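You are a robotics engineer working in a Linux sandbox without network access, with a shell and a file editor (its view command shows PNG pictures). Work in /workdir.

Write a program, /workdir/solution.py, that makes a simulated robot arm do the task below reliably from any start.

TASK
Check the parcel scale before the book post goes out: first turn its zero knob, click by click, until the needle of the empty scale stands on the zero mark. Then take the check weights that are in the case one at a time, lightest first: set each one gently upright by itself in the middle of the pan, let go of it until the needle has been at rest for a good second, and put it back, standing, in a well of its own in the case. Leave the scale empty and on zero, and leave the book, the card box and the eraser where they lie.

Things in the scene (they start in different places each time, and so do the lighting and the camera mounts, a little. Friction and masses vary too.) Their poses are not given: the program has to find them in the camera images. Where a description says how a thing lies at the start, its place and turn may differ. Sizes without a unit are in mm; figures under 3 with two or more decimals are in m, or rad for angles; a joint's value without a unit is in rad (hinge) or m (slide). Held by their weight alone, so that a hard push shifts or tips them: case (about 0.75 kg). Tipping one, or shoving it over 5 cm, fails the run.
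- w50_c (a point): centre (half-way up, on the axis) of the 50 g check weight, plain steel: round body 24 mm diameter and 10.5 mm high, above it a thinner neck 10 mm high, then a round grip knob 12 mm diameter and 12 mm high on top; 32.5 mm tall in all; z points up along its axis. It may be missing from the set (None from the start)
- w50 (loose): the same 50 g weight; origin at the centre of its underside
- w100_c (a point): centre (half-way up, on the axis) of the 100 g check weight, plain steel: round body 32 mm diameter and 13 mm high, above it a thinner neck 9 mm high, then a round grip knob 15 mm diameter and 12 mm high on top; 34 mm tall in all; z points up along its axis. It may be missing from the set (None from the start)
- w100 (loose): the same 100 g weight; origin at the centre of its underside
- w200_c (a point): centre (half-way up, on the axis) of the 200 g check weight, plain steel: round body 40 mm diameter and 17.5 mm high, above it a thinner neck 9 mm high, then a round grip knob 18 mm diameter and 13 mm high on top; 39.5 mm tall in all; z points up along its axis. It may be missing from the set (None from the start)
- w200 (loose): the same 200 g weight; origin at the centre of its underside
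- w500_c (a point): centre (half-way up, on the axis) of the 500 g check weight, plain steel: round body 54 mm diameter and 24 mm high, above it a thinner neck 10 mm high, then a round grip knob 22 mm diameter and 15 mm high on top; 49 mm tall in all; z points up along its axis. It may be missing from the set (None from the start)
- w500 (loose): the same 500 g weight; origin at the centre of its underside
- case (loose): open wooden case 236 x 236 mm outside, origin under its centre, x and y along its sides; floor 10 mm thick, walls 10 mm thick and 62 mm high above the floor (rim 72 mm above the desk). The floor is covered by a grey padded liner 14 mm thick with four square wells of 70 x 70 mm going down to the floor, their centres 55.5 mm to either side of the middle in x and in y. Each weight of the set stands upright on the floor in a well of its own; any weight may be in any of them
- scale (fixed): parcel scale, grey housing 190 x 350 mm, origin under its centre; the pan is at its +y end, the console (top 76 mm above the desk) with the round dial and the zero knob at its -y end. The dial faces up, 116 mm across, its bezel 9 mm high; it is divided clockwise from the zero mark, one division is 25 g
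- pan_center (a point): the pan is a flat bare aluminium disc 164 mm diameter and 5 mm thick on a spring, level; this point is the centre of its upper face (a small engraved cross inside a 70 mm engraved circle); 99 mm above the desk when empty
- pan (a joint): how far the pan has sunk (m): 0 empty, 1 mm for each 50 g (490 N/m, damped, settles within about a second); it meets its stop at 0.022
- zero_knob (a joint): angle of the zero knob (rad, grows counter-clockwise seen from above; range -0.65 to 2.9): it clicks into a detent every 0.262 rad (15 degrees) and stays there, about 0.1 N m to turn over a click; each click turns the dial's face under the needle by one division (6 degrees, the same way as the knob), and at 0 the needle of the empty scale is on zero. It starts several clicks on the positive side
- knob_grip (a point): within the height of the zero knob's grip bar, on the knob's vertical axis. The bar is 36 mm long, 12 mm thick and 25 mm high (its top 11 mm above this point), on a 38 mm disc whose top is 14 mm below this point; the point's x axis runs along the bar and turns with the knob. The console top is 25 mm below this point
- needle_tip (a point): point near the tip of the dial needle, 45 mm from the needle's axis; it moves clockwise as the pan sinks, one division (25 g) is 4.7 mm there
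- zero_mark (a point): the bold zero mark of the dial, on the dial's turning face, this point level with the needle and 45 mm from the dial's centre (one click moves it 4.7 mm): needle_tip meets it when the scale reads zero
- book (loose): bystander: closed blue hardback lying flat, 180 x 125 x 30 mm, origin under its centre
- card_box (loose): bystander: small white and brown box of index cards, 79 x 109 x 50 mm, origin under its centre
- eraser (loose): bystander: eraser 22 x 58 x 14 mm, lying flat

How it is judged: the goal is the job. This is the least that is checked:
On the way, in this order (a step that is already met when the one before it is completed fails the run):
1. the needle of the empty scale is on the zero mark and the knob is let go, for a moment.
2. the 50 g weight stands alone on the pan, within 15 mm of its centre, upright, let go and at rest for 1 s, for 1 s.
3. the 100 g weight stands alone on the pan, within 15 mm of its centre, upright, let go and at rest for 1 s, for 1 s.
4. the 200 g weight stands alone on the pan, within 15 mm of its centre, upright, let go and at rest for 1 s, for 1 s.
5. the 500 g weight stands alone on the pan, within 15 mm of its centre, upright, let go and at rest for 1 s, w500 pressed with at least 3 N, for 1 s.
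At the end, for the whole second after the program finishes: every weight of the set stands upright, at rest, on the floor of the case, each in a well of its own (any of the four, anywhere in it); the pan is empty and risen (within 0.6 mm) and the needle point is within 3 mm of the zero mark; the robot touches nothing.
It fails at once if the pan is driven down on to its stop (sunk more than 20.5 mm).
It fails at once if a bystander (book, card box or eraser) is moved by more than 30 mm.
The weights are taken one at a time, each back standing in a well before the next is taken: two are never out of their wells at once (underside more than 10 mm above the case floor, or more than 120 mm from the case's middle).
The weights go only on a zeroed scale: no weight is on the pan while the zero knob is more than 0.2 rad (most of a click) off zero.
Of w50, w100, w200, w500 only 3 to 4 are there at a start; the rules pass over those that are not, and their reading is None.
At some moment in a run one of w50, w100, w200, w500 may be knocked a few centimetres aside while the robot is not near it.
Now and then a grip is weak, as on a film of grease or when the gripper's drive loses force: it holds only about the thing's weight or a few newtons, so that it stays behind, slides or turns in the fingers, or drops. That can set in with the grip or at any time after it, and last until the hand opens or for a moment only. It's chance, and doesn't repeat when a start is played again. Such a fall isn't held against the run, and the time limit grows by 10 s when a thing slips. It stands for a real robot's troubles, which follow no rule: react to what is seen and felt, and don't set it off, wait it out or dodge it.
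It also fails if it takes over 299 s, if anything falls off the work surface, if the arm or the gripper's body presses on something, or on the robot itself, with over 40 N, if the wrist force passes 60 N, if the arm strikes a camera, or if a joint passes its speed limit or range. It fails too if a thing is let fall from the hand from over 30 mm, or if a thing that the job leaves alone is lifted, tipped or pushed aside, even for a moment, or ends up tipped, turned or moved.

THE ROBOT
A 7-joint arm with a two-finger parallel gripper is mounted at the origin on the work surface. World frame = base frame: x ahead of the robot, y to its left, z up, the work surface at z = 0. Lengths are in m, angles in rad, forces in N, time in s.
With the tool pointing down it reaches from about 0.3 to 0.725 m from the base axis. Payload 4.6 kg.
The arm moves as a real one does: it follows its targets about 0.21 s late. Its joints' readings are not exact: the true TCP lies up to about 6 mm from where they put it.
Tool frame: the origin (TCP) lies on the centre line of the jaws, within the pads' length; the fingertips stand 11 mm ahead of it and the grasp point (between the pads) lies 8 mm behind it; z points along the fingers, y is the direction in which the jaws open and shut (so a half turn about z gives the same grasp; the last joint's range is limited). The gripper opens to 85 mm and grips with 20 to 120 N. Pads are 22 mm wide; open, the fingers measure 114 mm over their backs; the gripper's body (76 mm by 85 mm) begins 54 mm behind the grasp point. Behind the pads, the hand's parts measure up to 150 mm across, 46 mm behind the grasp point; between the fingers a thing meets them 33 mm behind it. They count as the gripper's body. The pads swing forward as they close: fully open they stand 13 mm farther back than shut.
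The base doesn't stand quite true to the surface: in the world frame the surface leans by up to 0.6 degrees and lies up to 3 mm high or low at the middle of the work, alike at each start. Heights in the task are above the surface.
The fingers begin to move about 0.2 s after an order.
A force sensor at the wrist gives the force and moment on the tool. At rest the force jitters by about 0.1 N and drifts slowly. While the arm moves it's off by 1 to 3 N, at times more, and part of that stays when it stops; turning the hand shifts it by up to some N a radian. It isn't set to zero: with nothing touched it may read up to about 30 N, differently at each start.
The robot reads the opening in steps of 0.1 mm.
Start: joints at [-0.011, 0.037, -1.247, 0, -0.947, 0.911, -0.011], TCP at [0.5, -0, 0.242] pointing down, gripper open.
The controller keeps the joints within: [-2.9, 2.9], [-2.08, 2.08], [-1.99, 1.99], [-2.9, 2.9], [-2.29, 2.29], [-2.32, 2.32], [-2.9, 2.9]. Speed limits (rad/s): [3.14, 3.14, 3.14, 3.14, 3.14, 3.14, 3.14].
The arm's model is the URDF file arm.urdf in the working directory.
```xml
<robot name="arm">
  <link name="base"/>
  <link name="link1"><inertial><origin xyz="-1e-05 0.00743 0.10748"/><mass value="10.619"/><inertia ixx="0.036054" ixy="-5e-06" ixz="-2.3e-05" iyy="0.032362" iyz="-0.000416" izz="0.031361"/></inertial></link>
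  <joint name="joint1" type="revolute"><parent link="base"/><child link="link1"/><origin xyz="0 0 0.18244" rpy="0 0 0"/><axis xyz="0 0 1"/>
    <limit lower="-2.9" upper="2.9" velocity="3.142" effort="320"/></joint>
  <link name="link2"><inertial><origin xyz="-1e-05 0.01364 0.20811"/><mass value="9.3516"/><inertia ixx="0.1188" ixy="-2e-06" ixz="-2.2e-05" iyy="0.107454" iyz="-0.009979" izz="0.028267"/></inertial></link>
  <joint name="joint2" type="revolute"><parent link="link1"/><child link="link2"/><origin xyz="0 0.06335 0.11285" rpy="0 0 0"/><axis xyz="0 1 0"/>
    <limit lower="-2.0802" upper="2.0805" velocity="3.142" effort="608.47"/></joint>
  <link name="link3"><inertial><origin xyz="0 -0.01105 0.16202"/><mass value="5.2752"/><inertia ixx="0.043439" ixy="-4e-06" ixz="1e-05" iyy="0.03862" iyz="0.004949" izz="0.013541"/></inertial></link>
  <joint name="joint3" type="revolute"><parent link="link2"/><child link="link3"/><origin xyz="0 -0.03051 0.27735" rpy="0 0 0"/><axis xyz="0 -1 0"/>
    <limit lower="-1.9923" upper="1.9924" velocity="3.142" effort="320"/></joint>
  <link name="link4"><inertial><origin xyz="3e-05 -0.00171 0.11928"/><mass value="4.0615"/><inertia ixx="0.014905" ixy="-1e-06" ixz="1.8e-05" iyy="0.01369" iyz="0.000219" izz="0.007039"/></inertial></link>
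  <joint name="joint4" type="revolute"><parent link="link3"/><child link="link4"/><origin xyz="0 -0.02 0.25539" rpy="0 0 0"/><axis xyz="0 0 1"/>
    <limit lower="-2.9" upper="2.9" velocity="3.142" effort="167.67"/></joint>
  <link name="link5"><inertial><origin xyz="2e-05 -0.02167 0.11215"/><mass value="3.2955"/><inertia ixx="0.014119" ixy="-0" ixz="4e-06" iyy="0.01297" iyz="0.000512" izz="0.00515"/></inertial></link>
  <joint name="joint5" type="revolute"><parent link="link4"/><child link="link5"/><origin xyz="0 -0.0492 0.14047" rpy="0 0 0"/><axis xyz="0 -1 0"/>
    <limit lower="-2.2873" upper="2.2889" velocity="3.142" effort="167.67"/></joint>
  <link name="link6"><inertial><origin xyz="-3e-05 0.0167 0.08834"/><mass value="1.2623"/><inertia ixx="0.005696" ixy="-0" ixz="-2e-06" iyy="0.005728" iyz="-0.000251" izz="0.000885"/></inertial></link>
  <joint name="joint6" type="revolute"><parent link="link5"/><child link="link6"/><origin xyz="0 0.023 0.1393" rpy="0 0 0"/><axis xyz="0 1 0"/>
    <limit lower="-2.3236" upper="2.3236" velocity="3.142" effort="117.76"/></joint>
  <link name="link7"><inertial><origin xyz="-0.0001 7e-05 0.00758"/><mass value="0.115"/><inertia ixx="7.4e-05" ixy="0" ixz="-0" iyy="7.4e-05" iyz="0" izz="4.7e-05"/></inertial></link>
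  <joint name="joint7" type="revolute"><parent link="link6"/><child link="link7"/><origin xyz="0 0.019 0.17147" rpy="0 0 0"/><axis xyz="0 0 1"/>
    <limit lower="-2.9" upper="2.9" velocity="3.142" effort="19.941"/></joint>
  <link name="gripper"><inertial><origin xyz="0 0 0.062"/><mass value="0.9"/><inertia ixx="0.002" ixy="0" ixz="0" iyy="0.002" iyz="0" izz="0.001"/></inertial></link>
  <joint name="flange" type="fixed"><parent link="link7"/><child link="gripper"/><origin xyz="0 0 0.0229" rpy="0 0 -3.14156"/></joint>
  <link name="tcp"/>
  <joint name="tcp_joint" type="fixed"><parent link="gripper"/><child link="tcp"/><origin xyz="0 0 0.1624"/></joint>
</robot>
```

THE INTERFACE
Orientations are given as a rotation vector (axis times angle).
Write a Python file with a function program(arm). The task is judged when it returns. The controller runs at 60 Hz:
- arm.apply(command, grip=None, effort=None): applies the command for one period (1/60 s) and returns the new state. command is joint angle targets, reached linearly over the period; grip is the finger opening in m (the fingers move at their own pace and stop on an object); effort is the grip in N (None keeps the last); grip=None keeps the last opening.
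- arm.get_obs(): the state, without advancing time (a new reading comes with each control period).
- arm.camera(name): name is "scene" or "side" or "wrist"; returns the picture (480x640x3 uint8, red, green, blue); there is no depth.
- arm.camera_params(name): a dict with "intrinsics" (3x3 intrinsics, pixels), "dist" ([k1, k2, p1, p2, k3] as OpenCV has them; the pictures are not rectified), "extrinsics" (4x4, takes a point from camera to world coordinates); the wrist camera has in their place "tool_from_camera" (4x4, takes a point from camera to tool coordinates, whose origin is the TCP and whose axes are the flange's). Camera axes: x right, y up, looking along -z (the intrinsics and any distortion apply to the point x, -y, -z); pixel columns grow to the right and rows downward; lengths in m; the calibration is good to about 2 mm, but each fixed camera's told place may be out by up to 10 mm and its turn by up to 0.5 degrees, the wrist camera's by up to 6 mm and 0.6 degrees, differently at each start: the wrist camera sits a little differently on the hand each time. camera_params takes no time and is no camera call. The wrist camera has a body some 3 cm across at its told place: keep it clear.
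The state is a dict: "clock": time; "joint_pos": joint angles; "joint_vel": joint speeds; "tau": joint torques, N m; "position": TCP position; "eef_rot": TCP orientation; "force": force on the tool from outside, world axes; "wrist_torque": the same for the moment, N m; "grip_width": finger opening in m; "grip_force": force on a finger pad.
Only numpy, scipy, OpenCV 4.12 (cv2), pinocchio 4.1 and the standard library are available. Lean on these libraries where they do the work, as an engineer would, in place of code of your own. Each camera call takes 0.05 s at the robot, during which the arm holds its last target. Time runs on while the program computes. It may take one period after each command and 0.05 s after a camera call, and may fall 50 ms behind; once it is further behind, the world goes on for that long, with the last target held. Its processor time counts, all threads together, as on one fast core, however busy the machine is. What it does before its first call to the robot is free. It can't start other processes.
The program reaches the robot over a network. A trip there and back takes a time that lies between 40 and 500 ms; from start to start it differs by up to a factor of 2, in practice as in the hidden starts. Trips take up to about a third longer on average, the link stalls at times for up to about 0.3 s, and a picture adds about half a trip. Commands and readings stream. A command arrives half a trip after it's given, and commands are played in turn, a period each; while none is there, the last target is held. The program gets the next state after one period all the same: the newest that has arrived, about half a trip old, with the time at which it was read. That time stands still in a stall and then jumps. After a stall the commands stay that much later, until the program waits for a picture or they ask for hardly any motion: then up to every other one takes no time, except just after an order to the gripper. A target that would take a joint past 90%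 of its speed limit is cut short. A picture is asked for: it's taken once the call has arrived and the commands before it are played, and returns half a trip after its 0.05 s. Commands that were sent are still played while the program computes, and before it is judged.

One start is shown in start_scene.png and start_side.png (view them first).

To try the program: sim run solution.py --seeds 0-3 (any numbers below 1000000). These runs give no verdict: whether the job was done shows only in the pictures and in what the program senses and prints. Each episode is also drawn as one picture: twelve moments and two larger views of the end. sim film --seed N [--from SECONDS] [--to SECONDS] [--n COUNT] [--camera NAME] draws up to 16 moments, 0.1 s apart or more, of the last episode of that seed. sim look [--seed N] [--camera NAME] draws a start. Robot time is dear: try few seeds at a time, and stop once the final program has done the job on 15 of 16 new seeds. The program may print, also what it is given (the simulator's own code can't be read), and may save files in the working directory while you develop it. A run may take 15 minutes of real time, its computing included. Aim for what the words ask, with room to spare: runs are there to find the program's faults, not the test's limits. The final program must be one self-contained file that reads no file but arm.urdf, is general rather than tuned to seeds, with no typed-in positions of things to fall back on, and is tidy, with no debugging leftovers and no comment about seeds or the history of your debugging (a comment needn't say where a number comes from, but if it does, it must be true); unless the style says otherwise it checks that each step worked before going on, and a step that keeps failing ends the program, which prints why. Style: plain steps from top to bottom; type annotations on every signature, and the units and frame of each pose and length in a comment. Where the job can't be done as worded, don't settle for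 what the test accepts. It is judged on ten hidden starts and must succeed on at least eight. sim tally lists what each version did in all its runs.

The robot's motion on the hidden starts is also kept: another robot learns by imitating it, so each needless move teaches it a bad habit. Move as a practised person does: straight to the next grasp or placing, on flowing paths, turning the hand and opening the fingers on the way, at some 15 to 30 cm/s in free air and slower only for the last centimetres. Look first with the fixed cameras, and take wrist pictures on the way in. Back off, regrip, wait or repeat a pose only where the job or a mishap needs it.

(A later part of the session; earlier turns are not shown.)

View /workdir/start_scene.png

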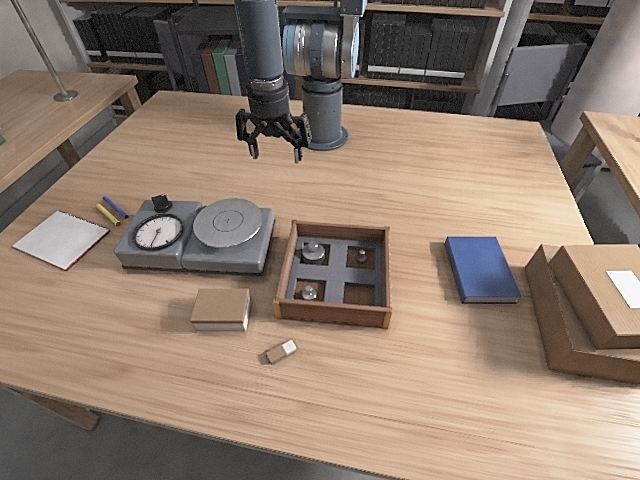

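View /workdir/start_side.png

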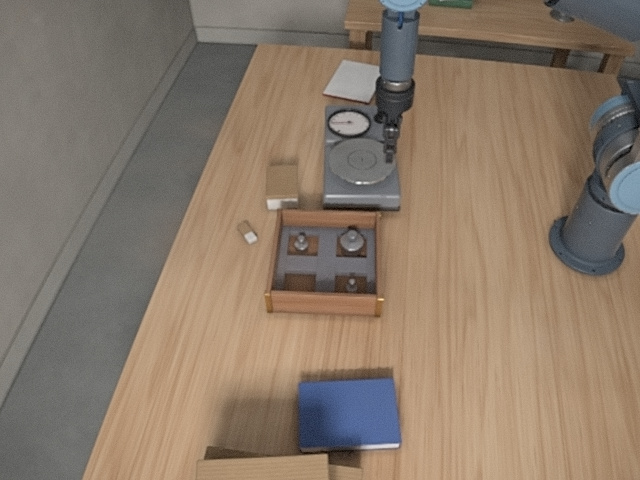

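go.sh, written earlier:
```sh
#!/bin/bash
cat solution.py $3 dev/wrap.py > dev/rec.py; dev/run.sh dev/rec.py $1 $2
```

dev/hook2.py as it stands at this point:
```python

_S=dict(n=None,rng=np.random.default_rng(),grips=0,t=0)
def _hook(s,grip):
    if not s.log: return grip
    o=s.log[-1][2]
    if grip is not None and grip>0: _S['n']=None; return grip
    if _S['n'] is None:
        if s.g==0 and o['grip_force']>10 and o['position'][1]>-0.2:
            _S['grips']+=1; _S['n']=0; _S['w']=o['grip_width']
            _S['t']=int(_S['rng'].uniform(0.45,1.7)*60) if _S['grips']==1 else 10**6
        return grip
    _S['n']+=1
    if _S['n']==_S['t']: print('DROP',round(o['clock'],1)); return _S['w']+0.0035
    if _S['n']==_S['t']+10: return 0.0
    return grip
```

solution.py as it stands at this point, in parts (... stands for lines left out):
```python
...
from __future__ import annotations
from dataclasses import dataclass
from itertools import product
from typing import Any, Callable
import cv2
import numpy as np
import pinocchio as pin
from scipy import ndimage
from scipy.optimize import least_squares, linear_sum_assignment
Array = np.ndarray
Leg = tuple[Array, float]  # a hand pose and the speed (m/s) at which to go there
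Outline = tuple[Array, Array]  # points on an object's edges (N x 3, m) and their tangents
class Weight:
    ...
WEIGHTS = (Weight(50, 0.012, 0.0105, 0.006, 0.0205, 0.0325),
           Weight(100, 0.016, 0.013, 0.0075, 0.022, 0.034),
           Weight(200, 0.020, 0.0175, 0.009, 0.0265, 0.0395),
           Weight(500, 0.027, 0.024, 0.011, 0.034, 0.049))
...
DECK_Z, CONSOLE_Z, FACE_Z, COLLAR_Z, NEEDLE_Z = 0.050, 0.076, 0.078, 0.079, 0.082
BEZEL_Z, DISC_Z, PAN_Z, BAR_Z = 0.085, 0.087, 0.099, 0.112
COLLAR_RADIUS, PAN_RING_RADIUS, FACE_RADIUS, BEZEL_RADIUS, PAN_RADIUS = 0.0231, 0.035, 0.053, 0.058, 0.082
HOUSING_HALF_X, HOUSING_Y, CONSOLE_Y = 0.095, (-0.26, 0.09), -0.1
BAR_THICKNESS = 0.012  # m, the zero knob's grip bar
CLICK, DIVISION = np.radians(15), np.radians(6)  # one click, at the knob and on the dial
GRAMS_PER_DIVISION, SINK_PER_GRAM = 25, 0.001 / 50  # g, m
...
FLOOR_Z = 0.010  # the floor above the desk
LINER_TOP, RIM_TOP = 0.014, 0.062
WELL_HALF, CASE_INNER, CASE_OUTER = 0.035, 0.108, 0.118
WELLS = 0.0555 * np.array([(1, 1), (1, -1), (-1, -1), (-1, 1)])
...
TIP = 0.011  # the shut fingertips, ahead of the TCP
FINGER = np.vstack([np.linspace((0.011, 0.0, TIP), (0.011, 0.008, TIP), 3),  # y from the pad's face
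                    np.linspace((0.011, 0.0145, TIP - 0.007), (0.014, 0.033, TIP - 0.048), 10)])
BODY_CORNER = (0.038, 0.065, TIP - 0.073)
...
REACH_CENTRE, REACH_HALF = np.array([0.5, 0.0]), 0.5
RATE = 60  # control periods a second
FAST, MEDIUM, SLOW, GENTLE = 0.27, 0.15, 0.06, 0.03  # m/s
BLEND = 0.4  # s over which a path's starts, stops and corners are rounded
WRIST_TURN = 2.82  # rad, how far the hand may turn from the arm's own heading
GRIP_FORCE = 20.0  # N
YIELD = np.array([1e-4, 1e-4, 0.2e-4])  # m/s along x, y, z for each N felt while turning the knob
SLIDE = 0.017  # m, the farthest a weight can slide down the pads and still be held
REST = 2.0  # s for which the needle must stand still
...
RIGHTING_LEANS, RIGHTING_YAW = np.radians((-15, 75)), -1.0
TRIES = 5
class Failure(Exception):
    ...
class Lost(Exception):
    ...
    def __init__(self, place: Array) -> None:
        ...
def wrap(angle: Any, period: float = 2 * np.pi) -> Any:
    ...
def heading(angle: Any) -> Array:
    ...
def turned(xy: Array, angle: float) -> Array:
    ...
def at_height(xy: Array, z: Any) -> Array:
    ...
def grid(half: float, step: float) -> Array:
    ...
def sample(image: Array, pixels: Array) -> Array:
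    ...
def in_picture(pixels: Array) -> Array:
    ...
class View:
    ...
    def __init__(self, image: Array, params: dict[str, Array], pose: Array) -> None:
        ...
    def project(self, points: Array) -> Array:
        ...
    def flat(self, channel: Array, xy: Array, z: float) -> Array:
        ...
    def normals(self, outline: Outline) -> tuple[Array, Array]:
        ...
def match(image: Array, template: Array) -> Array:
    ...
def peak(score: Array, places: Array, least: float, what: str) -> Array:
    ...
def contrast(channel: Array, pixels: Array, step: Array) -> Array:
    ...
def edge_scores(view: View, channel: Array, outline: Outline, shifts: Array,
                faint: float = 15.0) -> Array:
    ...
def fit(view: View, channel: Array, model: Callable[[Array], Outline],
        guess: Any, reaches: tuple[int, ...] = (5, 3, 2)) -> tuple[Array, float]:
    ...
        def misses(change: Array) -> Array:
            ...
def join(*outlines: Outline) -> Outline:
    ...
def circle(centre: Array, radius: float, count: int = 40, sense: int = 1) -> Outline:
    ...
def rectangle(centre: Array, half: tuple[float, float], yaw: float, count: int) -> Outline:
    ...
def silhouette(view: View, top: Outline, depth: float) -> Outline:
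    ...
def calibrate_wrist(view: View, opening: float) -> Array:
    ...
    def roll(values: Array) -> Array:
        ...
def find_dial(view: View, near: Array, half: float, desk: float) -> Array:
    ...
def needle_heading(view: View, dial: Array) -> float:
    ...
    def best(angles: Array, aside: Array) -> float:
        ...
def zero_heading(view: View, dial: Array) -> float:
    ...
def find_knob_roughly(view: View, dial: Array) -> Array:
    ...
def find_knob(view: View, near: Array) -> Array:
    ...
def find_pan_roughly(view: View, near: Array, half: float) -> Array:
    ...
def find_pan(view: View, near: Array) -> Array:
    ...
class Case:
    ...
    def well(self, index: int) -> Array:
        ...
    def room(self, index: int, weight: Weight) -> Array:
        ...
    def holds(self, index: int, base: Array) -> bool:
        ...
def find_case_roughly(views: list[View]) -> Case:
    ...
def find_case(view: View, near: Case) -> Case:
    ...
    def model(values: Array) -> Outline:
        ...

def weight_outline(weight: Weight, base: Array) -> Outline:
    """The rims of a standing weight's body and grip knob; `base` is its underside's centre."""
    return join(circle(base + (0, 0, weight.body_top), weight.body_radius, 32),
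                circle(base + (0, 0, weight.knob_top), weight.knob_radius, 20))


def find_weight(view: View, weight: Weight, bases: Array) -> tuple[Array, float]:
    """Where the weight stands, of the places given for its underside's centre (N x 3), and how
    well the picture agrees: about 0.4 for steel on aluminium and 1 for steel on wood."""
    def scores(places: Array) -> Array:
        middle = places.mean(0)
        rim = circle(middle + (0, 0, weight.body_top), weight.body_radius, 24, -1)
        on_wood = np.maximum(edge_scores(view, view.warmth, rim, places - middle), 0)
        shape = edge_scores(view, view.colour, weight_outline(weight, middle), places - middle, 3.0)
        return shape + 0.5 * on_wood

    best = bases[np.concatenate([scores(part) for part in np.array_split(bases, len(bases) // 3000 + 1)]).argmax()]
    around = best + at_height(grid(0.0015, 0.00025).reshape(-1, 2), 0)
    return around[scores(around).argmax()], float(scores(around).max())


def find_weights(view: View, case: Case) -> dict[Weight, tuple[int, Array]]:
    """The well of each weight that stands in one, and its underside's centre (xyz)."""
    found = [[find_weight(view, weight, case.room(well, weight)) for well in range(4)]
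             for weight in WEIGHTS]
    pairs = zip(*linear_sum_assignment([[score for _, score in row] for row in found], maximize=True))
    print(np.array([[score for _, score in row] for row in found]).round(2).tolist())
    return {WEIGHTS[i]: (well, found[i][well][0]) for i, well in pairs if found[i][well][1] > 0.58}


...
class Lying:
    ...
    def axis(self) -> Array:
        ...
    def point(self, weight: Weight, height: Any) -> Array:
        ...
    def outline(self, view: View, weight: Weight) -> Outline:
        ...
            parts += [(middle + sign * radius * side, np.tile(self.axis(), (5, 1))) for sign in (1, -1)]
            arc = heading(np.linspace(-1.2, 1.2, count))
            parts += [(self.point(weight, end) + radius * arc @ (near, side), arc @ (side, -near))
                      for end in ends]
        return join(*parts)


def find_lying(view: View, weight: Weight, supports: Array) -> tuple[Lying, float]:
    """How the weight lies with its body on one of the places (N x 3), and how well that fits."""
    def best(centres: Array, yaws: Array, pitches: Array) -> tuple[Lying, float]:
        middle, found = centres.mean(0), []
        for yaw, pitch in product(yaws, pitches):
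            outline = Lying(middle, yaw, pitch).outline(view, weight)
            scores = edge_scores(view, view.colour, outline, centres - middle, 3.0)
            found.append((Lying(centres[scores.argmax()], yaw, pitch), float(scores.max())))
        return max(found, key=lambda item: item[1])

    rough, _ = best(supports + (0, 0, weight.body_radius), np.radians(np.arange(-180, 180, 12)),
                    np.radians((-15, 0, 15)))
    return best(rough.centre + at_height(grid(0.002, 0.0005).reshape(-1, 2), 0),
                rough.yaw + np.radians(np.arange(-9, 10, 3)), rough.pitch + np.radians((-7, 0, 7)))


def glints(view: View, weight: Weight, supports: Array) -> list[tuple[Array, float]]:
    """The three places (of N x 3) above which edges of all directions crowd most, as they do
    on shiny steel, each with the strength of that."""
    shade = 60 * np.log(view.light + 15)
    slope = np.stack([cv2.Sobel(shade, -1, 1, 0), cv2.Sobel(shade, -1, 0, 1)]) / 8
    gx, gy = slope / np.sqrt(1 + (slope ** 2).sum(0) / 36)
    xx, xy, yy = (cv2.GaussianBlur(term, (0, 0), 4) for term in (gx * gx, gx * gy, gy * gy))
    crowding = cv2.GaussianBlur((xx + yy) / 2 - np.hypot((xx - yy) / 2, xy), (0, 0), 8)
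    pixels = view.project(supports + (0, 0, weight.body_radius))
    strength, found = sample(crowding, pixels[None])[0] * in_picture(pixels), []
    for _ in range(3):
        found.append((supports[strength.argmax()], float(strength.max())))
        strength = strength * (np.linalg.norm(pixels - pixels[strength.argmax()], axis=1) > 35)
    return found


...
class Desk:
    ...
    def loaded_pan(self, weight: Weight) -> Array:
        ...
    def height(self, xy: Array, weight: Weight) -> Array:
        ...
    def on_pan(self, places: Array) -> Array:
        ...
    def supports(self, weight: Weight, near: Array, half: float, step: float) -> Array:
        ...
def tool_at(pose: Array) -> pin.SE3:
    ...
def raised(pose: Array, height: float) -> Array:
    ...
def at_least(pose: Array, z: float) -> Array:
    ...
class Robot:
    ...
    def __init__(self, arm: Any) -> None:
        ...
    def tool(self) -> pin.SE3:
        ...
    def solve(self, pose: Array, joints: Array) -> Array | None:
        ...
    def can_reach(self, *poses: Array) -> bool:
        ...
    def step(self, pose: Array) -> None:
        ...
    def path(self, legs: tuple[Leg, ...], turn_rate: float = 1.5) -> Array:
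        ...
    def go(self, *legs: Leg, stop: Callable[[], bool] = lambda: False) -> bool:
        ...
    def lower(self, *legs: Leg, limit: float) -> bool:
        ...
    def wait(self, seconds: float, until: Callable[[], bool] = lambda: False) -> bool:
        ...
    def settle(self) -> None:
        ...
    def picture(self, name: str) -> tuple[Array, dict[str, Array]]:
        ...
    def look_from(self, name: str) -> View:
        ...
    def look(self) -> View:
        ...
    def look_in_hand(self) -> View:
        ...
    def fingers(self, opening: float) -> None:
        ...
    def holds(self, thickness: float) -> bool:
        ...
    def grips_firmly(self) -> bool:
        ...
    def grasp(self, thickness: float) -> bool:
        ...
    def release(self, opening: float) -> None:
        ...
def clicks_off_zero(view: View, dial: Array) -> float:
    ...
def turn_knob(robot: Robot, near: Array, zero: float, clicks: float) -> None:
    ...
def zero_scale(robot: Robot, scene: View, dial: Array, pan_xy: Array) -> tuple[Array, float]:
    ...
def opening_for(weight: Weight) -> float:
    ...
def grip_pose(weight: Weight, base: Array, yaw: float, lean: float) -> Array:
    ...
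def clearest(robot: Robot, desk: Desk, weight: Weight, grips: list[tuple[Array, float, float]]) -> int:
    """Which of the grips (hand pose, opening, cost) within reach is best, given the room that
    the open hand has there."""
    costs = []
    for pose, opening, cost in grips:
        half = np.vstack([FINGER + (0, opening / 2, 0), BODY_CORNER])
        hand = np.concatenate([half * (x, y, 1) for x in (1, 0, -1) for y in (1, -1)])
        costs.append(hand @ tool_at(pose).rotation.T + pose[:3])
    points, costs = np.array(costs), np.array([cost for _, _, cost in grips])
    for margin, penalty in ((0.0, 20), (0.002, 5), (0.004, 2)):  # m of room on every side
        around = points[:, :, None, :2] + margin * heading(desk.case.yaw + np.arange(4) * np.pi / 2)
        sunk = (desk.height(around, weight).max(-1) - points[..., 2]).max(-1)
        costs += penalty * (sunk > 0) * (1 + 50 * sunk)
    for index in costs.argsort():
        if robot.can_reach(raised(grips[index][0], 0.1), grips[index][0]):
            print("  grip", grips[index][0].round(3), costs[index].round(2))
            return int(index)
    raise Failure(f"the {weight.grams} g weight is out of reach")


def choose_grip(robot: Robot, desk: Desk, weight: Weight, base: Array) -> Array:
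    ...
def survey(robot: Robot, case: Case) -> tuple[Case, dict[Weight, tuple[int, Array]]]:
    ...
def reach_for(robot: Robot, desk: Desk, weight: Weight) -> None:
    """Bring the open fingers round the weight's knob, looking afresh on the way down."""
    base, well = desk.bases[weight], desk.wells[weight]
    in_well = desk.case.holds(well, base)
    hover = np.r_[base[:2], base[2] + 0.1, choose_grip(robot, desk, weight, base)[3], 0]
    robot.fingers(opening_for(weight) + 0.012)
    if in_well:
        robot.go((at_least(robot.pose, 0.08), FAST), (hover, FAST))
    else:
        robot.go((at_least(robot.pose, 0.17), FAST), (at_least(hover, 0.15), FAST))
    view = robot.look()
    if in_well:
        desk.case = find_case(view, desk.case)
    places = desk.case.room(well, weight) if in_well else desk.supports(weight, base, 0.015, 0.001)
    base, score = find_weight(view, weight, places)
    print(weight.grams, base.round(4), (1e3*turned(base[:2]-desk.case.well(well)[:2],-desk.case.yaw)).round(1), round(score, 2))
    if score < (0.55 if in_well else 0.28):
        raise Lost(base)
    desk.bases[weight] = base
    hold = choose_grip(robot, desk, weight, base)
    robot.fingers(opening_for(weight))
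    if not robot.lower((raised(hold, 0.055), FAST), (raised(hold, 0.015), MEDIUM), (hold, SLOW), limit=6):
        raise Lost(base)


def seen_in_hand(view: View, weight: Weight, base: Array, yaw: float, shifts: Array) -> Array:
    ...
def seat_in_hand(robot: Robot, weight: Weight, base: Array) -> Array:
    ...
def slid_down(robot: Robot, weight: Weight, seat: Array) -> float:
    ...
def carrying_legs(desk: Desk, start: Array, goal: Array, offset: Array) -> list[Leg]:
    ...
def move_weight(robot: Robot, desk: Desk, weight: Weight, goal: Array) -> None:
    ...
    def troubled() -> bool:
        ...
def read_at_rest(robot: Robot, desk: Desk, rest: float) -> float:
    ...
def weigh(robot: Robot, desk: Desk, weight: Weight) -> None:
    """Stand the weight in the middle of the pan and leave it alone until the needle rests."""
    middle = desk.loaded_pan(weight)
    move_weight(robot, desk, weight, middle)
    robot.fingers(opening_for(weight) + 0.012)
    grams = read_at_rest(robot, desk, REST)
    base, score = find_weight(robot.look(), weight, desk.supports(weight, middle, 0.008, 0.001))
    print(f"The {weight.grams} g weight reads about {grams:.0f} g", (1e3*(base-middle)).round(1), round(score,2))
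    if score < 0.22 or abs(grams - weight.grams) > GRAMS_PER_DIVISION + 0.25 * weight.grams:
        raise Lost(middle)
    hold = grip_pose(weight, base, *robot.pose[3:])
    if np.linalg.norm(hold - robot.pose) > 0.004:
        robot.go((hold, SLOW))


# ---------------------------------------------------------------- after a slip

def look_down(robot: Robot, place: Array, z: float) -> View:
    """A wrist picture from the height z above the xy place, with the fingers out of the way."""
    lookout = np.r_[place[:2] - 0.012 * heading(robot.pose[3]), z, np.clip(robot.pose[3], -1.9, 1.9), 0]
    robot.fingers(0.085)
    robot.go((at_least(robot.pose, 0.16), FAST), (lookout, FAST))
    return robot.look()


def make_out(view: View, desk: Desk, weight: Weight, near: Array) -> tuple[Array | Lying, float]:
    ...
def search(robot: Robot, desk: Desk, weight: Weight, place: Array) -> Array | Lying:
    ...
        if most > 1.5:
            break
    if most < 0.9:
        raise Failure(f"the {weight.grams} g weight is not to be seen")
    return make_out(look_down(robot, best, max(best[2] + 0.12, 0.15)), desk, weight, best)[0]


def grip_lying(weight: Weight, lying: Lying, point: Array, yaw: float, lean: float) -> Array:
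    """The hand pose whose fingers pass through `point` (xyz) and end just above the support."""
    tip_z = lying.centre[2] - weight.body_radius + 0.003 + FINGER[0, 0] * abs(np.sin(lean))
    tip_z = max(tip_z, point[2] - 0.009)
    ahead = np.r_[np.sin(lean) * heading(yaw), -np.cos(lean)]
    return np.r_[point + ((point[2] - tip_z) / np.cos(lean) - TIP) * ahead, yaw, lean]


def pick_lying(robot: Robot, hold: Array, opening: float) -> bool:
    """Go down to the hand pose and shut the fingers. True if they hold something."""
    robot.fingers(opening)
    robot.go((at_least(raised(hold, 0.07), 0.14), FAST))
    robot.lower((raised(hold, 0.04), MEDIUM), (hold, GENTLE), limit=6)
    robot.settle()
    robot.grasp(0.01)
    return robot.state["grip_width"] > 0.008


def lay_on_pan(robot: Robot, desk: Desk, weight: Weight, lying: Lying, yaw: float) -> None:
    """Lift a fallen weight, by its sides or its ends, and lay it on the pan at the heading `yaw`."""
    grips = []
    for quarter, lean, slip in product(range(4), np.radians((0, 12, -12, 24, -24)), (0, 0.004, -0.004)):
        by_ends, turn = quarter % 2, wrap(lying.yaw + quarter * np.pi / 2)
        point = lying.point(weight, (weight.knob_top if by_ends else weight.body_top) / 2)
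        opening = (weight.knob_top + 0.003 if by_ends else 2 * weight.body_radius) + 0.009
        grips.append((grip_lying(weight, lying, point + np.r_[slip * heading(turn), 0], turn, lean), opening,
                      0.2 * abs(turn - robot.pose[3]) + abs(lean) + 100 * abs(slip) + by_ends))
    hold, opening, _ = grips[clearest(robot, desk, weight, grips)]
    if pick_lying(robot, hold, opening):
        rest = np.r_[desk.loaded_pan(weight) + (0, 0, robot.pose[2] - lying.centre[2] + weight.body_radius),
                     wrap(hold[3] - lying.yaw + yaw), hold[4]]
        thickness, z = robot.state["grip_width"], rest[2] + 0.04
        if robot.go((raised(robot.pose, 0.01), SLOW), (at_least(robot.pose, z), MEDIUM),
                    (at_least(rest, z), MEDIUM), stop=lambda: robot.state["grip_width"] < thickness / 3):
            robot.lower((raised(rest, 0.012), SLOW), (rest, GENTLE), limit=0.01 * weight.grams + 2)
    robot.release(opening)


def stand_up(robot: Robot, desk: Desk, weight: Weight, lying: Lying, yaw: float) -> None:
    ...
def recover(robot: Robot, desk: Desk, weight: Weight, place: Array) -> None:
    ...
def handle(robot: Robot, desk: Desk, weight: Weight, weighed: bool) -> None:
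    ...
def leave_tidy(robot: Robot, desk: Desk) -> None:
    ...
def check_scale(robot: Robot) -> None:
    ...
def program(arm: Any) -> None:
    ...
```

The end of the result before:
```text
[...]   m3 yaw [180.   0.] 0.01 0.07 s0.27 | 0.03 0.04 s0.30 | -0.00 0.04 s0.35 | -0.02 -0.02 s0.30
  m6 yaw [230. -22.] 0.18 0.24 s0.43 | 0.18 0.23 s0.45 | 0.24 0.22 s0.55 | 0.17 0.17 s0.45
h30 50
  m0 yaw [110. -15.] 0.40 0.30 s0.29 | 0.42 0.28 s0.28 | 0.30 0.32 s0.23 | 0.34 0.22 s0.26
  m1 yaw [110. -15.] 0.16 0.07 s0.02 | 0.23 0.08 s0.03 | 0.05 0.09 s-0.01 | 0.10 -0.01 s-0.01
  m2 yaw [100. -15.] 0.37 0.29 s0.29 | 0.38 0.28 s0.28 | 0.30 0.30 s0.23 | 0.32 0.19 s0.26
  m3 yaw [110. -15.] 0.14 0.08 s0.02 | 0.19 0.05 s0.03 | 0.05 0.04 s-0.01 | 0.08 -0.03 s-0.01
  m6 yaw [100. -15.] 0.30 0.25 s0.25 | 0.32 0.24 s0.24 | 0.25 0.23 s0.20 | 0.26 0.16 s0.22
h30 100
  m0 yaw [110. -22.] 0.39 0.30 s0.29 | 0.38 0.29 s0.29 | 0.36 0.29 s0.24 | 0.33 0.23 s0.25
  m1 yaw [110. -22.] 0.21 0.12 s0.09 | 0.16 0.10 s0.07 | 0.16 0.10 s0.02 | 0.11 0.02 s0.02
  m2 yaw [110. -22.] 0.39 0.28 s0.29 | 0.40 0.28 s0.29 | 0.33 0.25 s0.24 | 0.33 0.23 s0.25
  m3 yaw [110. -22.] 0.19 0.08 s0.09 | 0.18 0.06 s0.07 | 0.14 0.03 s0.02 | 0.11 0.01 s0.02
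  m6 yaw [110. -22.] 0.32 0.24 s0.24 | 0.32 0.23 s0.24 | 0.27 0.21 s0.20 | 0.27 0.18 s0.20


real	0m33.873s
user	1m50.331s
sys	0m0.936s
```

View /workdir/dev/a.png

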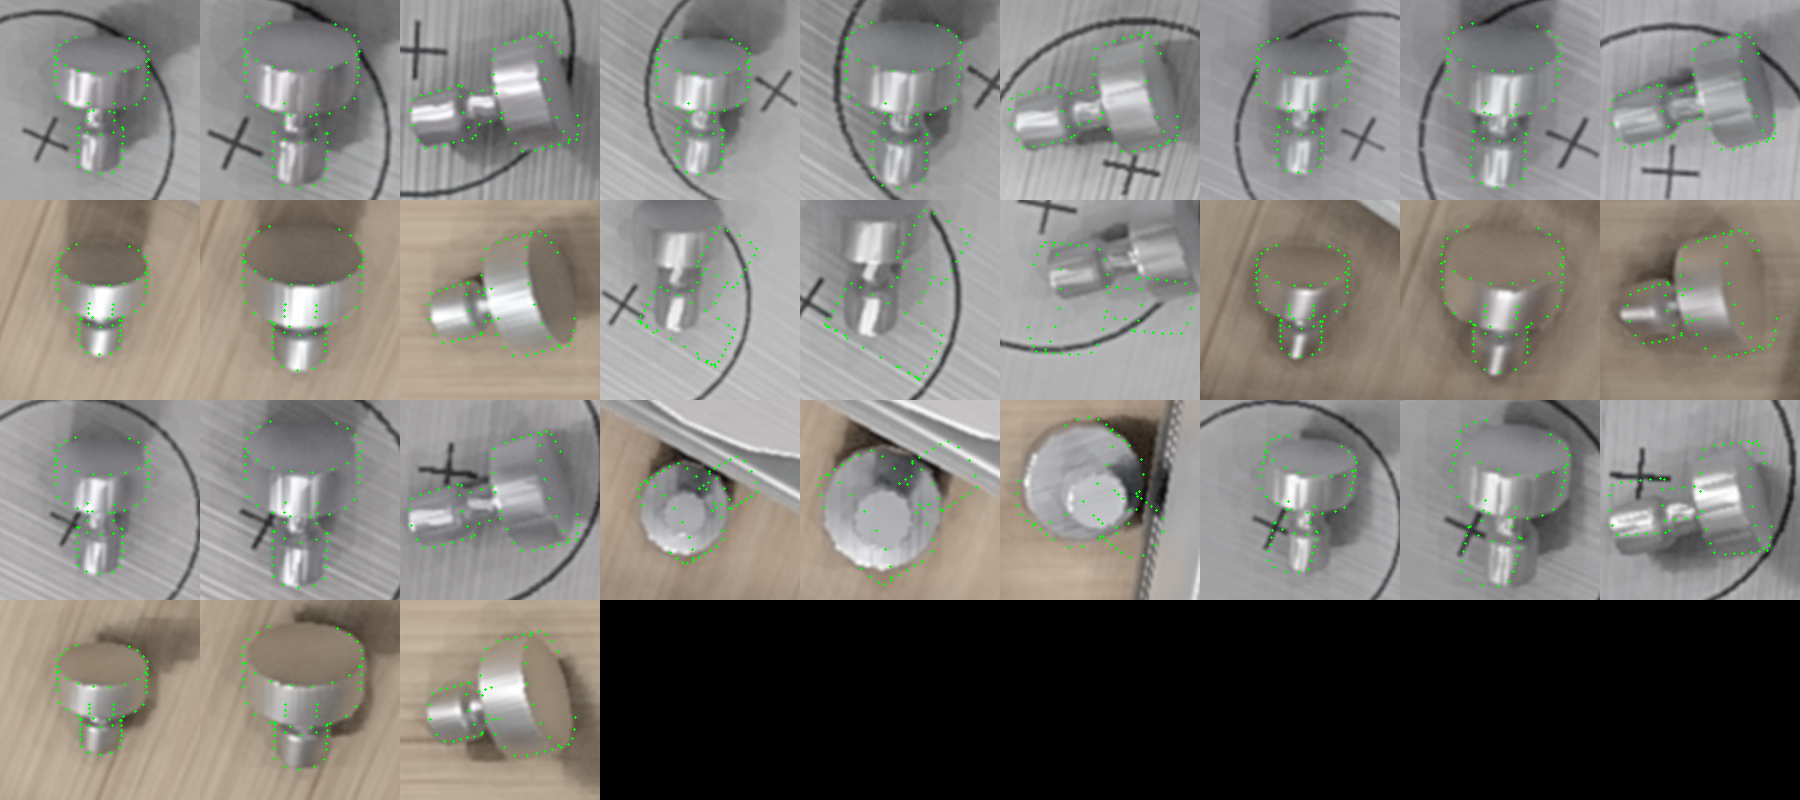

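```bash
cd /workdir; python3 - <<'E'
s=open('solution.py').read()
def rep(a,b):
    global s
    assert s.count(a)>=1,a
    s=s.replace(a,b)
def between(a,b,t):
    global s
    i=s.index(a);j=s.index(b,i); s=s[:i]+t+s[j:]
between("def find_weight(","def find_weights",'''def find_weight(views: list[View], weight: Weight, bases: Array) -> tuple[Array, float]:
    """Where the weight stands, of the places given for its underside's centre (N x 3), and how
    well the pictures agree: about 0.45 for steel on something grey, and twice that on wood."""
    def scores(places: Array) -> Array:
        middle = places.mean(0)
        shape = weight_outline(weight, middle)
        rim = circle(middle + (0, 0, weight.body_top), weight.body_radius, 24, -1)
        return np.mean([edge_scores(view, view.colour, shape, places - middle, 3.0)
                        + 0.5 * np.maximum(edge_scores(view, view.warmth, rim, places - middle), 0)
                        for view in views], 0)

    parts = np.array_split(bases, len(bases) // 3000 + 1)
    around = (bases[np.concatenate([scores(part) for part in parts]).argmax()]
              + at_height(grid(0.0015, 0.00025).reshape(-1, 2), 0))
    fine = scores(around)
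    return around[fine.argmax()], float(fine.max())


''')
rep("find_weight(view, weight, case.room(well, weight))","find_weight([view], weight, case.room(well, weight))")
between("def find_lying","def glints",'''def find_lying(views: list[View], weight: Weight, supports: Array) -> tuple[Lying, float]:
    """How the weight lies with its body on one of the places (N x 3), and how well that fits."""
    def best(centres: Array, yaws: Array, pitches: Array) -> tuple[Lying, float]:
        middle, found = centres.mean(0), []
        for yaw, pitch in product(yaws, pitches):
            scores = np.mean([edge_scores(view, view.colour, Lying(middle, yaw, pitch).outline(view, weight),
                                          centres - middle, 3.0) for view in views], 0)
            found.append((Lying(centres[scores.argmax()], yaw, pitch), float(scores.max())))
        return max(found, key=lambda item: item[1])

    on_knob = -np.arctan2(weight.body_radius - weight.knob_radius, weight.knob_top - weight.body_top)
    rough, _ = best(supports + (0, 0, weight.body_radius + 0.001), np.radians(np.arange(-180, 180, 12)),
                    np.array([on_knob, 0.0, 0.35]))
    return best(rough.centre + at_height(grid(0.002, 0.0005).reshape(-1, 2), 0),
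                rough.yaw + np.radians(np.arange(-9, 10, 3)), np.array([rough.pitch]))


''')
rep('''    places = desk.case.room(well, weight) if in_well else desk.supports(weight, base, 0.015, 0.001)
    base, score = find_weight(view, weight, places)
''','''    base, score = find_weight([view], weight, desk.case.room(well, weight) if in_well else base[None])
''')
rep("if score < (0.55 if in_well else 0.28):","if in_well and score < 0.55:")
rep("find_weight(robot.look(), weight, desk.supports(weight, middle, 0.008, 0.001))","find_weight([robot.look()], weight, desk.supports(weight, middle, 0.008, 0.001))")
between("def look_down","def grip_lying",'''def look_down(robot: Robot, place: Array, z: float, turn: float = 0.0) -> View:
    """A wrist picture from the height z above the xy place, with the fingers out of the way and
    the hand turned by `turn` towards the middle of its range."""
    yaw = np.clip(robot.pose[3] - np.copysign(turn, robot.pose[3]), -1.9, 1.9)
    robot.fingers(0.085)
    robot.go((at_least(robot.pose, 0.16), FAST), (np.r_[place[:2] - 0.012 * heading(yaw), z, yaw, 0], FAST))
    return robot.look()


def find_standing(views: list[View], desk: Desk, weight: Weight, places: Array) -> tuple[Array, float]:
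    """As find_weight, less the score that wood lends to any steel on it, standing or not."""
    base, score = find_weight(views, weight, places)
    return base, score - 0.2 * (base[2] < desk.case.centre[2] + 0.005)


def make_out(views: list[View], desk: Desk, weight: Weight, near: Array) -> tuple[Array | Lying, float]:
    """The weight near that support (xyz), as its underside's centre if it stands and as Lying if
    not, and how well that fits."""
    places = desk.supports(weight, near, weight.body_radius + 0.01, weight.body_radius / 8)
    places = places[np.abs(places[:, 2] - near[2]) < 0.02]
    r = find_standing(views, desk, weight, places), find_lying(views, weight, places)
    print("   make_out", near.round(3), r[0][0].round(3), round(r[0][1], 2), r[1][0].centre.round(3), np.degrees([r[1][0].yaw,r[1][0].pitch]).round(), round(r[1][1], 2))
    return max(r, key=lambda item: item[1])


def search(robot: Robot, desk: Desk, weight: Weight, place: Array) -> Array | Lying:
    """Find a weight that has gone astray near the xy place. The needle tells if it is on the pan.
    What does not plainly stand is looked at from two more sides."""
    view = look_down(robot, place, 0.24)
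    on_pan = read_at_rest(robot, desk, 0.0) > weight.grams / 2
    between = (desk.pan + desk.case.centre) / 2
    examined: list[Array] = []
    for lookout in [desk.pan] if on_pan else [place, desk.case.centre, between, (between + desk.pan) / 2]:
        if np.linalg.norm(lookout[:2] - robot.pose[:2]) > 0.04 or robot.pose[2] < 0.23:
            view = look_down(robot, lookout, 0.24)
        places = desk.supports(weight, lookout, 0.14, 0.0017)
        places = places[(places[:, 2] > desk.pan[2] - 0.012) == on_pan]
        base, score = find_standing([view], desk, weight, places)
        spots = glints(view, weight, places)
        print("  search", lookout.round(3), base.round(3), round(score, 2), [(p.round(3), round(s, 1)) for p, s in spots])
        if score > 0.4:
            return base
        if on_pan:
            groups = [[base] + [spot for spot, _ in spots]]
        else:
            groups = [[spot] for spot, strength in spots[:2] if strength > 3] + [[base]] * (score > 0.33)
        for group in groups:
            if any(np.linalg.norm(group[0] - spot) < 0.015 for spot in examined):
                continue
            examined.append(group[0])
            centre = desk.pan if on_pan else group[0]
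            z = max(centre[2] + 0.11, 0.16)
            views = [view, look_down(robot, centre, z), look_down(robot, centre, z, 1.1)]
            found, score = max((make_out(views, desk, weight, spot) for spot in group), key=lambda item: item[1])
            if score > (0.2 if on_pan else 0.27):
                return found
    raise Failure(f"the {weight.grams} g weight is not to be seen")


''')
rep('''    for index in costs.argsort():
        if robot.can_reach(''','''    for index in costs.argsort():
        if costs[index] < 38 and robot.can_reach(''')
rep('g weight is out of reach")\n\n\ndef choose','g weight is where the hand cannot get at it")\n\n\ndef choose')
rep("tip_z = lying.centre[2] - weight.body_radius + 0.003","tip_z = lying.centre[2] - weight.body_radius + 0.002")
rep("robot.pose[2] - lying.centre[2] + weight.body_radius)","robot.pose[2] - lying.centre[2] + weight.body_radius + 0.002)")
rep("robot.lower((raised(hold, 0.04), MEDIUM), (hold, GENTLE), limit=6)","robot.lower((raised(hold, 0.05), MEDIUM), (hold, GENTLE), limit=4)")
open('solution.py','w').write(s)
E
cat > dev/hook3.py <<'E'

_handle=handle; _done=[]
def handle(robot,desk,weight,weighed):
    rng=np.random.default_rng()
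    if _done or weight.grams<_G: return
    _done.append(1)
    reach_for(robot,desk,weight); robot.grasp(2*weight.knob_radius)
    if _PAN: xy=desk.pan[:2]+rng.uniform(-.02,.02,2); z=desk.pan[2]+0.035+weight.body_radius/2
    else: xy=desk.pan[:2]+[-0.02,0.135]; z=0.12
    robot.go((at_least(robot.pose,0.17),FAST),(np.r_[xy,0.18,-1.2,0],FAST),(np.r_[xy,z,-1.2,1.15],MEDIUM)); robot.settle(); robot.release(0.07); robot.wait(.4)
    robot.go((raised(robot.pose,.07),MEDIUM))
    recover(robot,desk,weight,xy); _handle(robot,desk,weight,True)
E
(cat dev/hook3.py; echo "_G=50;_PAN=1") > dev/hk.py;  dev/go.sh 25,28 i dev/hk.py | grep -v -E "slide|reads|\[\[|give|Turning|drawn|printed| off "; (cat dev/hook3.py; echo "_G=100;_PAN=0") > dev/hk.py;  dev/go.sh 27,30 i dev/hk.py | grep -v -E "slide|reads|\[\[|give|Turning|drawn|printed| off "
```

```text
seed 25: ran (56.04 s, 5.83 s of it while the program computed)
  peaks (forces smoothed over 0.04 s; joint_speed as a share of its limit): {'wrist_N': 17.89, 'joint_speed': 0.5}
      grip [ 0.47   0.225  0.042 -0.628  0.   ] 0.0
    50 [0.4673 0.2243 0.0117] [-5.5 -4.2] 0.82
      grip [ 0.467  0.224  0.041 -0.628  0.   ] 0.0
    The 50 g weight has gone astray: searching for it
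      search [ 0.563 -0.122  0.102] [ 0.547 -0.106  0.101] 0.31 [(array([ 0.553, -0.096,  0.101]), 5.2), (array([ 0.563, -0.122,  0.101]), 4.8), (array([ 0.546, -0.115,  0.101]), 1.2)]
       make_out [ 0.547 -0.106  0.101] [ 0.549 -0.106  0.101] 0.22 [ 0.556 -0.111  0.114] [111. -15.] 0.37
       make_out [ 0.553 -0.096  0.101] [ 0.549 -0.106  0.101] 0.23 [ 0.556 -0.111  0.114] [111. -15.] 0.35
       make_out [ 0.563 -0.122  0.101] [ 0.549 -0.106  0.101] 0.23 [ 0.556 -0.111  0.114] [111. -15.] 0.37
       make_out [ 0.546 -0.115  0.101] [ 0.549 -0.106  0.101] 0.23 [ 0.556 -0.111  0.114] [111. -15.] 0.37
    The 50 g weight lies on its side
      search [ 0.563 -0.122  0.102] [ 0.56  -0.106  0.101] 0.43 [(array([ 0.565, -0.122,  0.101]), 4.4), (array([ 0.555, -0.106,  0.101]), 2.3), (array([ 0.64 , -0.105,  0.101]), 1.3)]
      grip [ 0.56  -0.106  0.131 -1.212  0.   ] 0.0
    50 [ 0.5588 -0.1058  0.1011] [  28.4 -345. ] 0.41
      grip [ 0.559 -0.106  0.131 -1.212  0.   ] 0.0
    Done: the scale is empty and on zero, and the weights are back in the case
seed 28: ran (62.57 s, 10.25 s of it while the program computed)
  peaks (forces smoothed over 0.04 s; joint_speed as a share of its limit): {'wrist_N': 20.73, 'joint_speed': 0.59}
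      grip [ 0.534  0.265  0.042 -0.524  0.   ] 0.0
    50 [0.5319 0.2662 0.0116] [-4.2 -1.9] 0.9
      grip [ 0.532  0.266  0.041 -0.524  0.   ] 0.0
    The 50 g weight has gone astray: searching for it
      search [ 0.613 -0.079  0.102] [ 0.611 -0.108  0.101] 0.29 [(array([ 0.612, -0.084,  0.101]), 4.7), (array([ 0.663, -0.014,  0.101]), 3.6), (array([ 0.608, -0.103,  0.101]), 2.8)]
       make_out [ 0.611 -0.108  0.101] [ 0.611 -0.108  0.101] 0.19 [ 0.611 -0.107  0.114] [111. -15.] 0.32
       make_out [ 0.612 -0.084  0.101] [ 0.612 -0.102  0.101] 0.18 [ 0.611 -0.107  0.114] [111. -15.] 0.32
       make_out [ 0.663 -0.014  0.101] [ 0.646 -0.023  0.101] 0.08 [ 0.642 -0.001  0.114] [ 84. -15.] 0.16
       make_out [ 0.608 -0.103  0.101] [ 0.612 -0.107  0.101] 0.18 [ 0.611 -0.107  0.114] [111. -15.] 0.32
    The 50 g weight lies on its side
      search [ 0.613 -0.079  0.102] [ 0.607 -0.063  0.101] 0.39 [(array([ 0.613, -0.079,  0.101]), 4.7), (array([ 0.612, -0.06 ,  0.101]), 2.4), (array([ 0.596, -0.07 ,  0.101]), 0.9)]
       make_out [ 0.607 -0.063  0.101] [ 0.607 -0.063  0.101] 0.4 [ 0.596 -0.069  0.114] [-18.  20.] 0.23
       make_out [ 0.613 -0.079  0.101] [ 0.607 -0.063  0.101] 0.4 [ 0.623 -0.099  0.114] [-162.  -15.] 0.26
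       make_out [ 0.612 -0.06   0.101] [ 0.607 -0.063  0.101] 0.39 [ 0.635 -0.075  0.114] [111. -15.] 0.21
       make_out [ 0.596 -0.07   0.101] [ 0.607 -0.063  0.101] 0.4 [ 0.607 -0.061  0.114] [-57.   0.] 0.21
      grip [ 0.607 -0.063  0.131 -0.028  0.   ] 0.0
    50 [ 0.6076 -0.0637  0.1012] [ -18.4 -340.1] 0.4
      grip [ 0.608 -0.064  0.131 -0.028  0.   ] 0.0
    Done: the scale is empty and on zero, and the weights are back in the case
2 run
seed 27: ran (26.06 s, 0.78 s of it while the program computed)
  peaks (forces smoothed over 0.04 s; joint_speed as a share of its limit): {'wrist_N': 20.1, 'joint_speed': 0.59}
      grip [0.452 0.274 0.041 0.628 0.   ] 0.0
    100 [0.4505 0.2736 0.0106] [-2.9  5.9] 0.92
      grip [0.451 0.274 0.042 0.628 0.   ] 0.0
    The 100 g weight has gone astray: searching for it
      search [0.574 0.028] [0.604 0.024 0.001] 0.12 [(array([0.611, 0.035, 0.001]), 4.6), (array([0.632, 0.168, 0.001]), 3.8), (array([0.601, 0.166, 0.001]), 2.5)]
    Traceback (most recent call last):
      File "/workdir/dev/rec.py", line 1161, in program
        try: _program(r)
             ~~~~~~~~^^^
      File "/workdir/dev/rec.py", line 1127, in program
        check_scale(Robot(arm))
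        ~~~~~~~~~~~^^^^^^^^^^^^
      File "/workdir/dev/rec.py", line 1119, in check_scale
        handle(robot, desk, weight, weighed=False)
        ~~~~~~^^^^^^^^^^^^^^^^^^^^^^^^^^^^^^^^^^^^
      File "/workdir/dev/rec.py", line 1142, in handle
        recover(robot,desk,weight,xy); _handle(robot,desk,weight,True)
        ~~~~~~~^^^^^^^^^^^^^^^^^^^^^^
      File "/workdir/dev/rec.py", line 1051, in recover
        found = search(robot, desk, weight, place)
      File "/workdir/dev/rec.py", line 973, in search
    TypeError: can't multiply sequence by non-int of type 'numpy.bool'
    
seed 30: ran (34.83 s, 1.07 s of it while the program computed)
  peaks (forces smoothed over 0.04 s; joint_speed as a share of its limit): {'wrist_N': 12.22, 'joint_speed': 0.59}
      grip [ 0.596  0.344  0.042 -0.733  0.   ] 0.0
    100 [0.5929 0.3439 0.0106] [-2.2  2.4] 1.01
      grip [ 0.593  0.344  0.042 -0.733  0.   ] 0.0
    The 100 g weight has gone astray: searching for it
      search [0.576 0.046] [0.594 0.019 0.001] 0.49 [(array([0.659, 0.159, 0.001]), 3.8), (array([0.584, 0.01 , 0.001]), 3.5), (array([0.474, 0.185, 0.025]), 2.5)]
      grip [ 0.594  0.019  0.032 -1.724  0.175] 5.96
    100 [0.5924 0.0184 0.0006] [ -16.1 -322.9] 0.5
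      grip [ 0.592  0.018  0.032 -1.724  0.175] 5.44
    Done: the scale is empty and on zero, and the weights are back in the case
2 run
```

```bash
cd /workdir; python3 - <<'E'
s=open('solution.py').read()
s=s.replace("""            groups = [[spot] for spot, strength in spots[:2] if strength > 3] + [[base]] * (score > 0.33)
""","""            groups = [[base]] if score > 0.33 else []
            groups += [[spot] for spot, strength in spots[:2] if strength > 3]
""")
open('solution.py','w').write(s)
h=open('dev/hook2.py').read().replace("_S['grips']==1","_S['grips']==_S['k']").replace("grips=0,","grips=0,k=np.random.default_rng().integers(1,7),")
open('dev/hook2.py','w').write(h)
E
F='slide|reads|\[\[|give|Turning|drawn|printed| off '; dev/go.sh 27 i dev/hk.py | grep -v -E "$F"; dev/go.sh 31-36 j dev/hook2.py | grep -v -E "$F|grip \[.* 0.0$|^    [0-9]+ \["
```

```text
seed 27: ran (81.63 s, 9.13 s of it while the program computed)
  peaks (forces smoothed over 0.04 s; joint_speed as a share of its limit): {'wrist_N': 21.11, 'joint_speed': 0.59}
      grip [0.452 0.274 0.041 0.628 0.   ] 0.0
    100 [0.4504 0.2736 0.0106] [-3.1  5.8] 0.92
      grip [0.45  0.274 0.042 0.628 0.   ] 0.0
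    The 100 g weight has gone astray: searching for it
      search [0.574 0.028] [0.601 0.025 0.001] 0.08 [(array([0.61 , 0.035, 0.001]), 4.5), (array([0.63 , 0.168, 0.001]), 4.1), (array([0.603, 0.166, 0.001]), 2.5)]
       make_out [0.61  0.035 0.001] [0.606 0.025 0.001] 0.05 [0.602 0.021 0.018] [ 66. -22.] 0.41
    The 100 g weight lies on its side
      grip [ 0.602  0.022  0.019  1.152 -0.209] 0.46
      search [ 0.594 -0.107  0.101] [ 0.601 -0.13   0.099] 0.28 [(array([ 0.603, -0.118,  0.099]), 3.4), (array([ 0.586, -0.125,  0.099]), 1.6), (array([ 0.616, -0.13 ,  0.099]), 1.4)]
       make_out [ 0.601 -0.13   0.099] [ 0.601 -0.126  0.099] 0.22 [ 0.602 -0.13   0.116] [108.  20.] 0.34
       make_out [ 0.603 -0.118  0.099] [ 0.604 -0.13   0.099] 0.23 [ 0.604 -0.13   0.116] [111.  20.] 0.34
       make_out [ 0.586 -0.125  0.099] [ 0.604 -0.13   0.099] 0.23 [ 0.604 -0.13   0.116] [111.  20.] 0.34
       make_out [ 0.616 -0.13   0.099] [ 0.604 -0.13   0.099] 0.23 [ 0.604 -0.13   0.116] [111.  20.] 0.34
    The 100 g weight lies on its side
      search [ 0.594 -0.107  0.101] [ 0.601 -0.122  0.099] 0.35 [(array([ 0.606, -0.122,  0.099]), 2.3), (array([ 0.589, -0.129,  0.099]), 1.5), (array([ 0.596, -0.025,  0.099]), 1.1)]
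       make_out [ 0.601 -0.122  0.099] [ 0.601 -0.122  0.099] 0.26 [ 0.595 -0.108  0.116] [-66. -22.] 0.43
       make_out [ 0.606 -0.122  0.099] [ 0.601 -0.122  0.099] 0.26 [ 0.595 -0.108  0.116] [-66. -22.] 0.44
       make_out [ 0.589 -0.129  0.099] [ 0.605 -0.122  0.099] 0.22 [ 0.595 -0.108  0.116] [-66. -22.] 0.44
       make_out [ 0.596 -0.025  0.099] [ 0.577 -0.04   0.099] 0.11 [ 0.57  -0.043  0.116] [-186.  -22.] 0.18
    The 100 g weight lies on its side
      search [ 0.594 -0.107  0.101] [ 0.588 -0.093  0.099] 0.5 [(array([ 0.596, -0.11 ,  0.099]), 2.6), (array([ 0.596, -0.083,  0.099]), 1.8), (array([ 0.562, -0.105,  0.099]), 1.7)]
      grip [ 0.588 -0.093  0.13  -1.177  0.   ] 0.0
    100 [ 0.5877 -0.0924  0.0991] [ 199.6 -328.5] 0.51
      grip [ 0.588 -0.092  0.13  -1.177  0.   ] 0.0
    Done: the scale is empty and on zero, and the weights are back in the case
1 run
seed 31: ran (66.04 s, 2.64 s of it while the program computed)
  peaks (forces smoothed over 0.04 s; joint_speed as a share of its limit): {'wrist_N': 21.4, 'joint_speed': 0.62}
    DROP 50.4
    The 500 g weight has gone astray: searching for it
      search [0.567 0.185] [0.446 0.192 0.01 ] 0.09 [(array([0.524, 0.141, 0.01 ]), 4.3), (array([0.558, 0.138, 0.01 ]), 3.9), (array([0.445, 0.185, 0.01 ]), 3.1)]
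       make_out [0.524 0.141 0.01 ] [0.557 0.171 0.01 ] -0.05 [0.553 0.125 0.038] [75. 20.] 0.26
       make_out [0.558 0.138 0.01 ] [0.555 0.131 0.01 ] -0.07 [0.555 0.132 0.038] [78. 20.] 0.25
      search [0.491 0.232 0.01 ] [ 0.375  0.091 -0.   ] 0.07 [(array([0.521, 0.141, 0.01 ]), 3.9), (array([0.557, 0.14 , 0.01 ]), 3.9), (array([0.43 , 0.167, 0.01 ]), 2.9)]
      search [0.545 0.056 0.055] [ 0.538 -0.035  0.052] 0.25 [(array([0.528, 0.14 , 0.01 ]), 4.0), (array([0.557, 0.131, 0.01 ]), 3.6), (array([0.504, 0.14 , 0.01 ]), 3.5)]
      search [ 0.572 -0.031  0.078] [ 0.539 -0.159  0.052] 0.24 [(array([ 0.434, -0.001, -0.   ]), 2.2), (array([ 0.593, -0.024, -0.   ]), 1.2), (array([ 0.586,  0.084, -0.   ]), 1.1)]
    Stopped: the 500 g weight is not to be seen
seed 32: ran (77.07 s, 1.49 s of it while the program computed)
  peaks (forces smoothed over 0.04 s; joint_speed as a share of its limit): {'wrist_N': 17.17, 'joint_speed': 0.61}
    DROP 16.4
    The 50 g weight has gone astray: searching for it
      search [ 0.611 -0.088  0.103] [ 0.572 -0.025  0.102] 0.43 [(array([ 0.613, -0.086,  0.102]), 3.6), (array([ 0.573, -0.021,  0.102]), 2.6), (array([ 0.563, -0.037,  0.102]), 1.4)]
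      grip [0.565 0.263 0.053 0.838 0.   ] 0.26
    Done: the scale is empty and on zero, and the weights are back in the case
seed 33: ran (61.77 s, 1.26 s of it while the program computed)
  peaks (forces smoothed over 0.04 s; joint_speed as a share of its limit): {'wrist_N': 20.74, 'joint_speed': 0.48}
    The grip on the 50 g weight is weak: setting it back
    The grip on the 50 g weight is weak: setting it back
    The grip on the 50 g weight is weak: setting it back
    Done: the scale is empty and on zero, and the weights are back in the case
seed 34: ran (63.78 s, 1.42 s of it while the program computed)
  peaks (forces smoothed over 0.04 s; joint_speed as a share of its limit): {'wrist_N': 20.52, 'joint_speed': 0.6}
    DROP 44.8
    The 500 g weight has gone astray: searching for it
      search [ 0.607 -0.095  0.101] [ 0.57  -0.034  0.091] 0.48 [(array([ 0.612, -0.091,  0.091]), 3.6), (array([ 0.566, -0.055,  0.091]), 2.2), (array([ 0.592, -0.02 ,  0.091]), 2.2)]
    Done: the scale is empty and on zero, and the weights are back in the case
seed 35: ran (75.39 s, 1.54 s of it while the program computed)
  peaks (forces smoothed over 0.04 s; joint_speed as a share of its limit): {'wrist_N': 18.65, 'joint_speed': 0.52}
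    DROP 48.1
    The 200 g weight has gone astray: searching for it
      search [0.552 0.062] [0.558 0.044 0.001] 0.69 [(array([0.518, 0.201, 0.011]), 3.9), (array([0.569, 0.019, 0.001]), 3.5), (array([0.68 , 0.189, 0.001]), 3.5)]
      grip [ 0.558  0.044  0.037 -1.361  0.   ] 0.79
    Done: the scale is empty and on zero, and the weights are back in the case
seed 36: ran (58.08 s, 1.23 s of it while the program computed)
  peaks (forces smoothed over 0.04 s; joint_speed as a share of its limit): {'wrist_N': 21.05, 'joint_speed': 0.52}
    The 200 g weight has gone astray: searching for it
      search [ 0.566 -0.083  0.102] [ 0.56  -0.062  0.098] 0.41 [(array([ 0.569, -0.082,  0.098]), 2.2), (array([ 0.559, -0.058,  0.098]), 1.8), (array([ 0.547, -0.073,  0.098]), 1.4)]
    Done: the scale is empty and on zero, and the weights are back in the case
6 run
```

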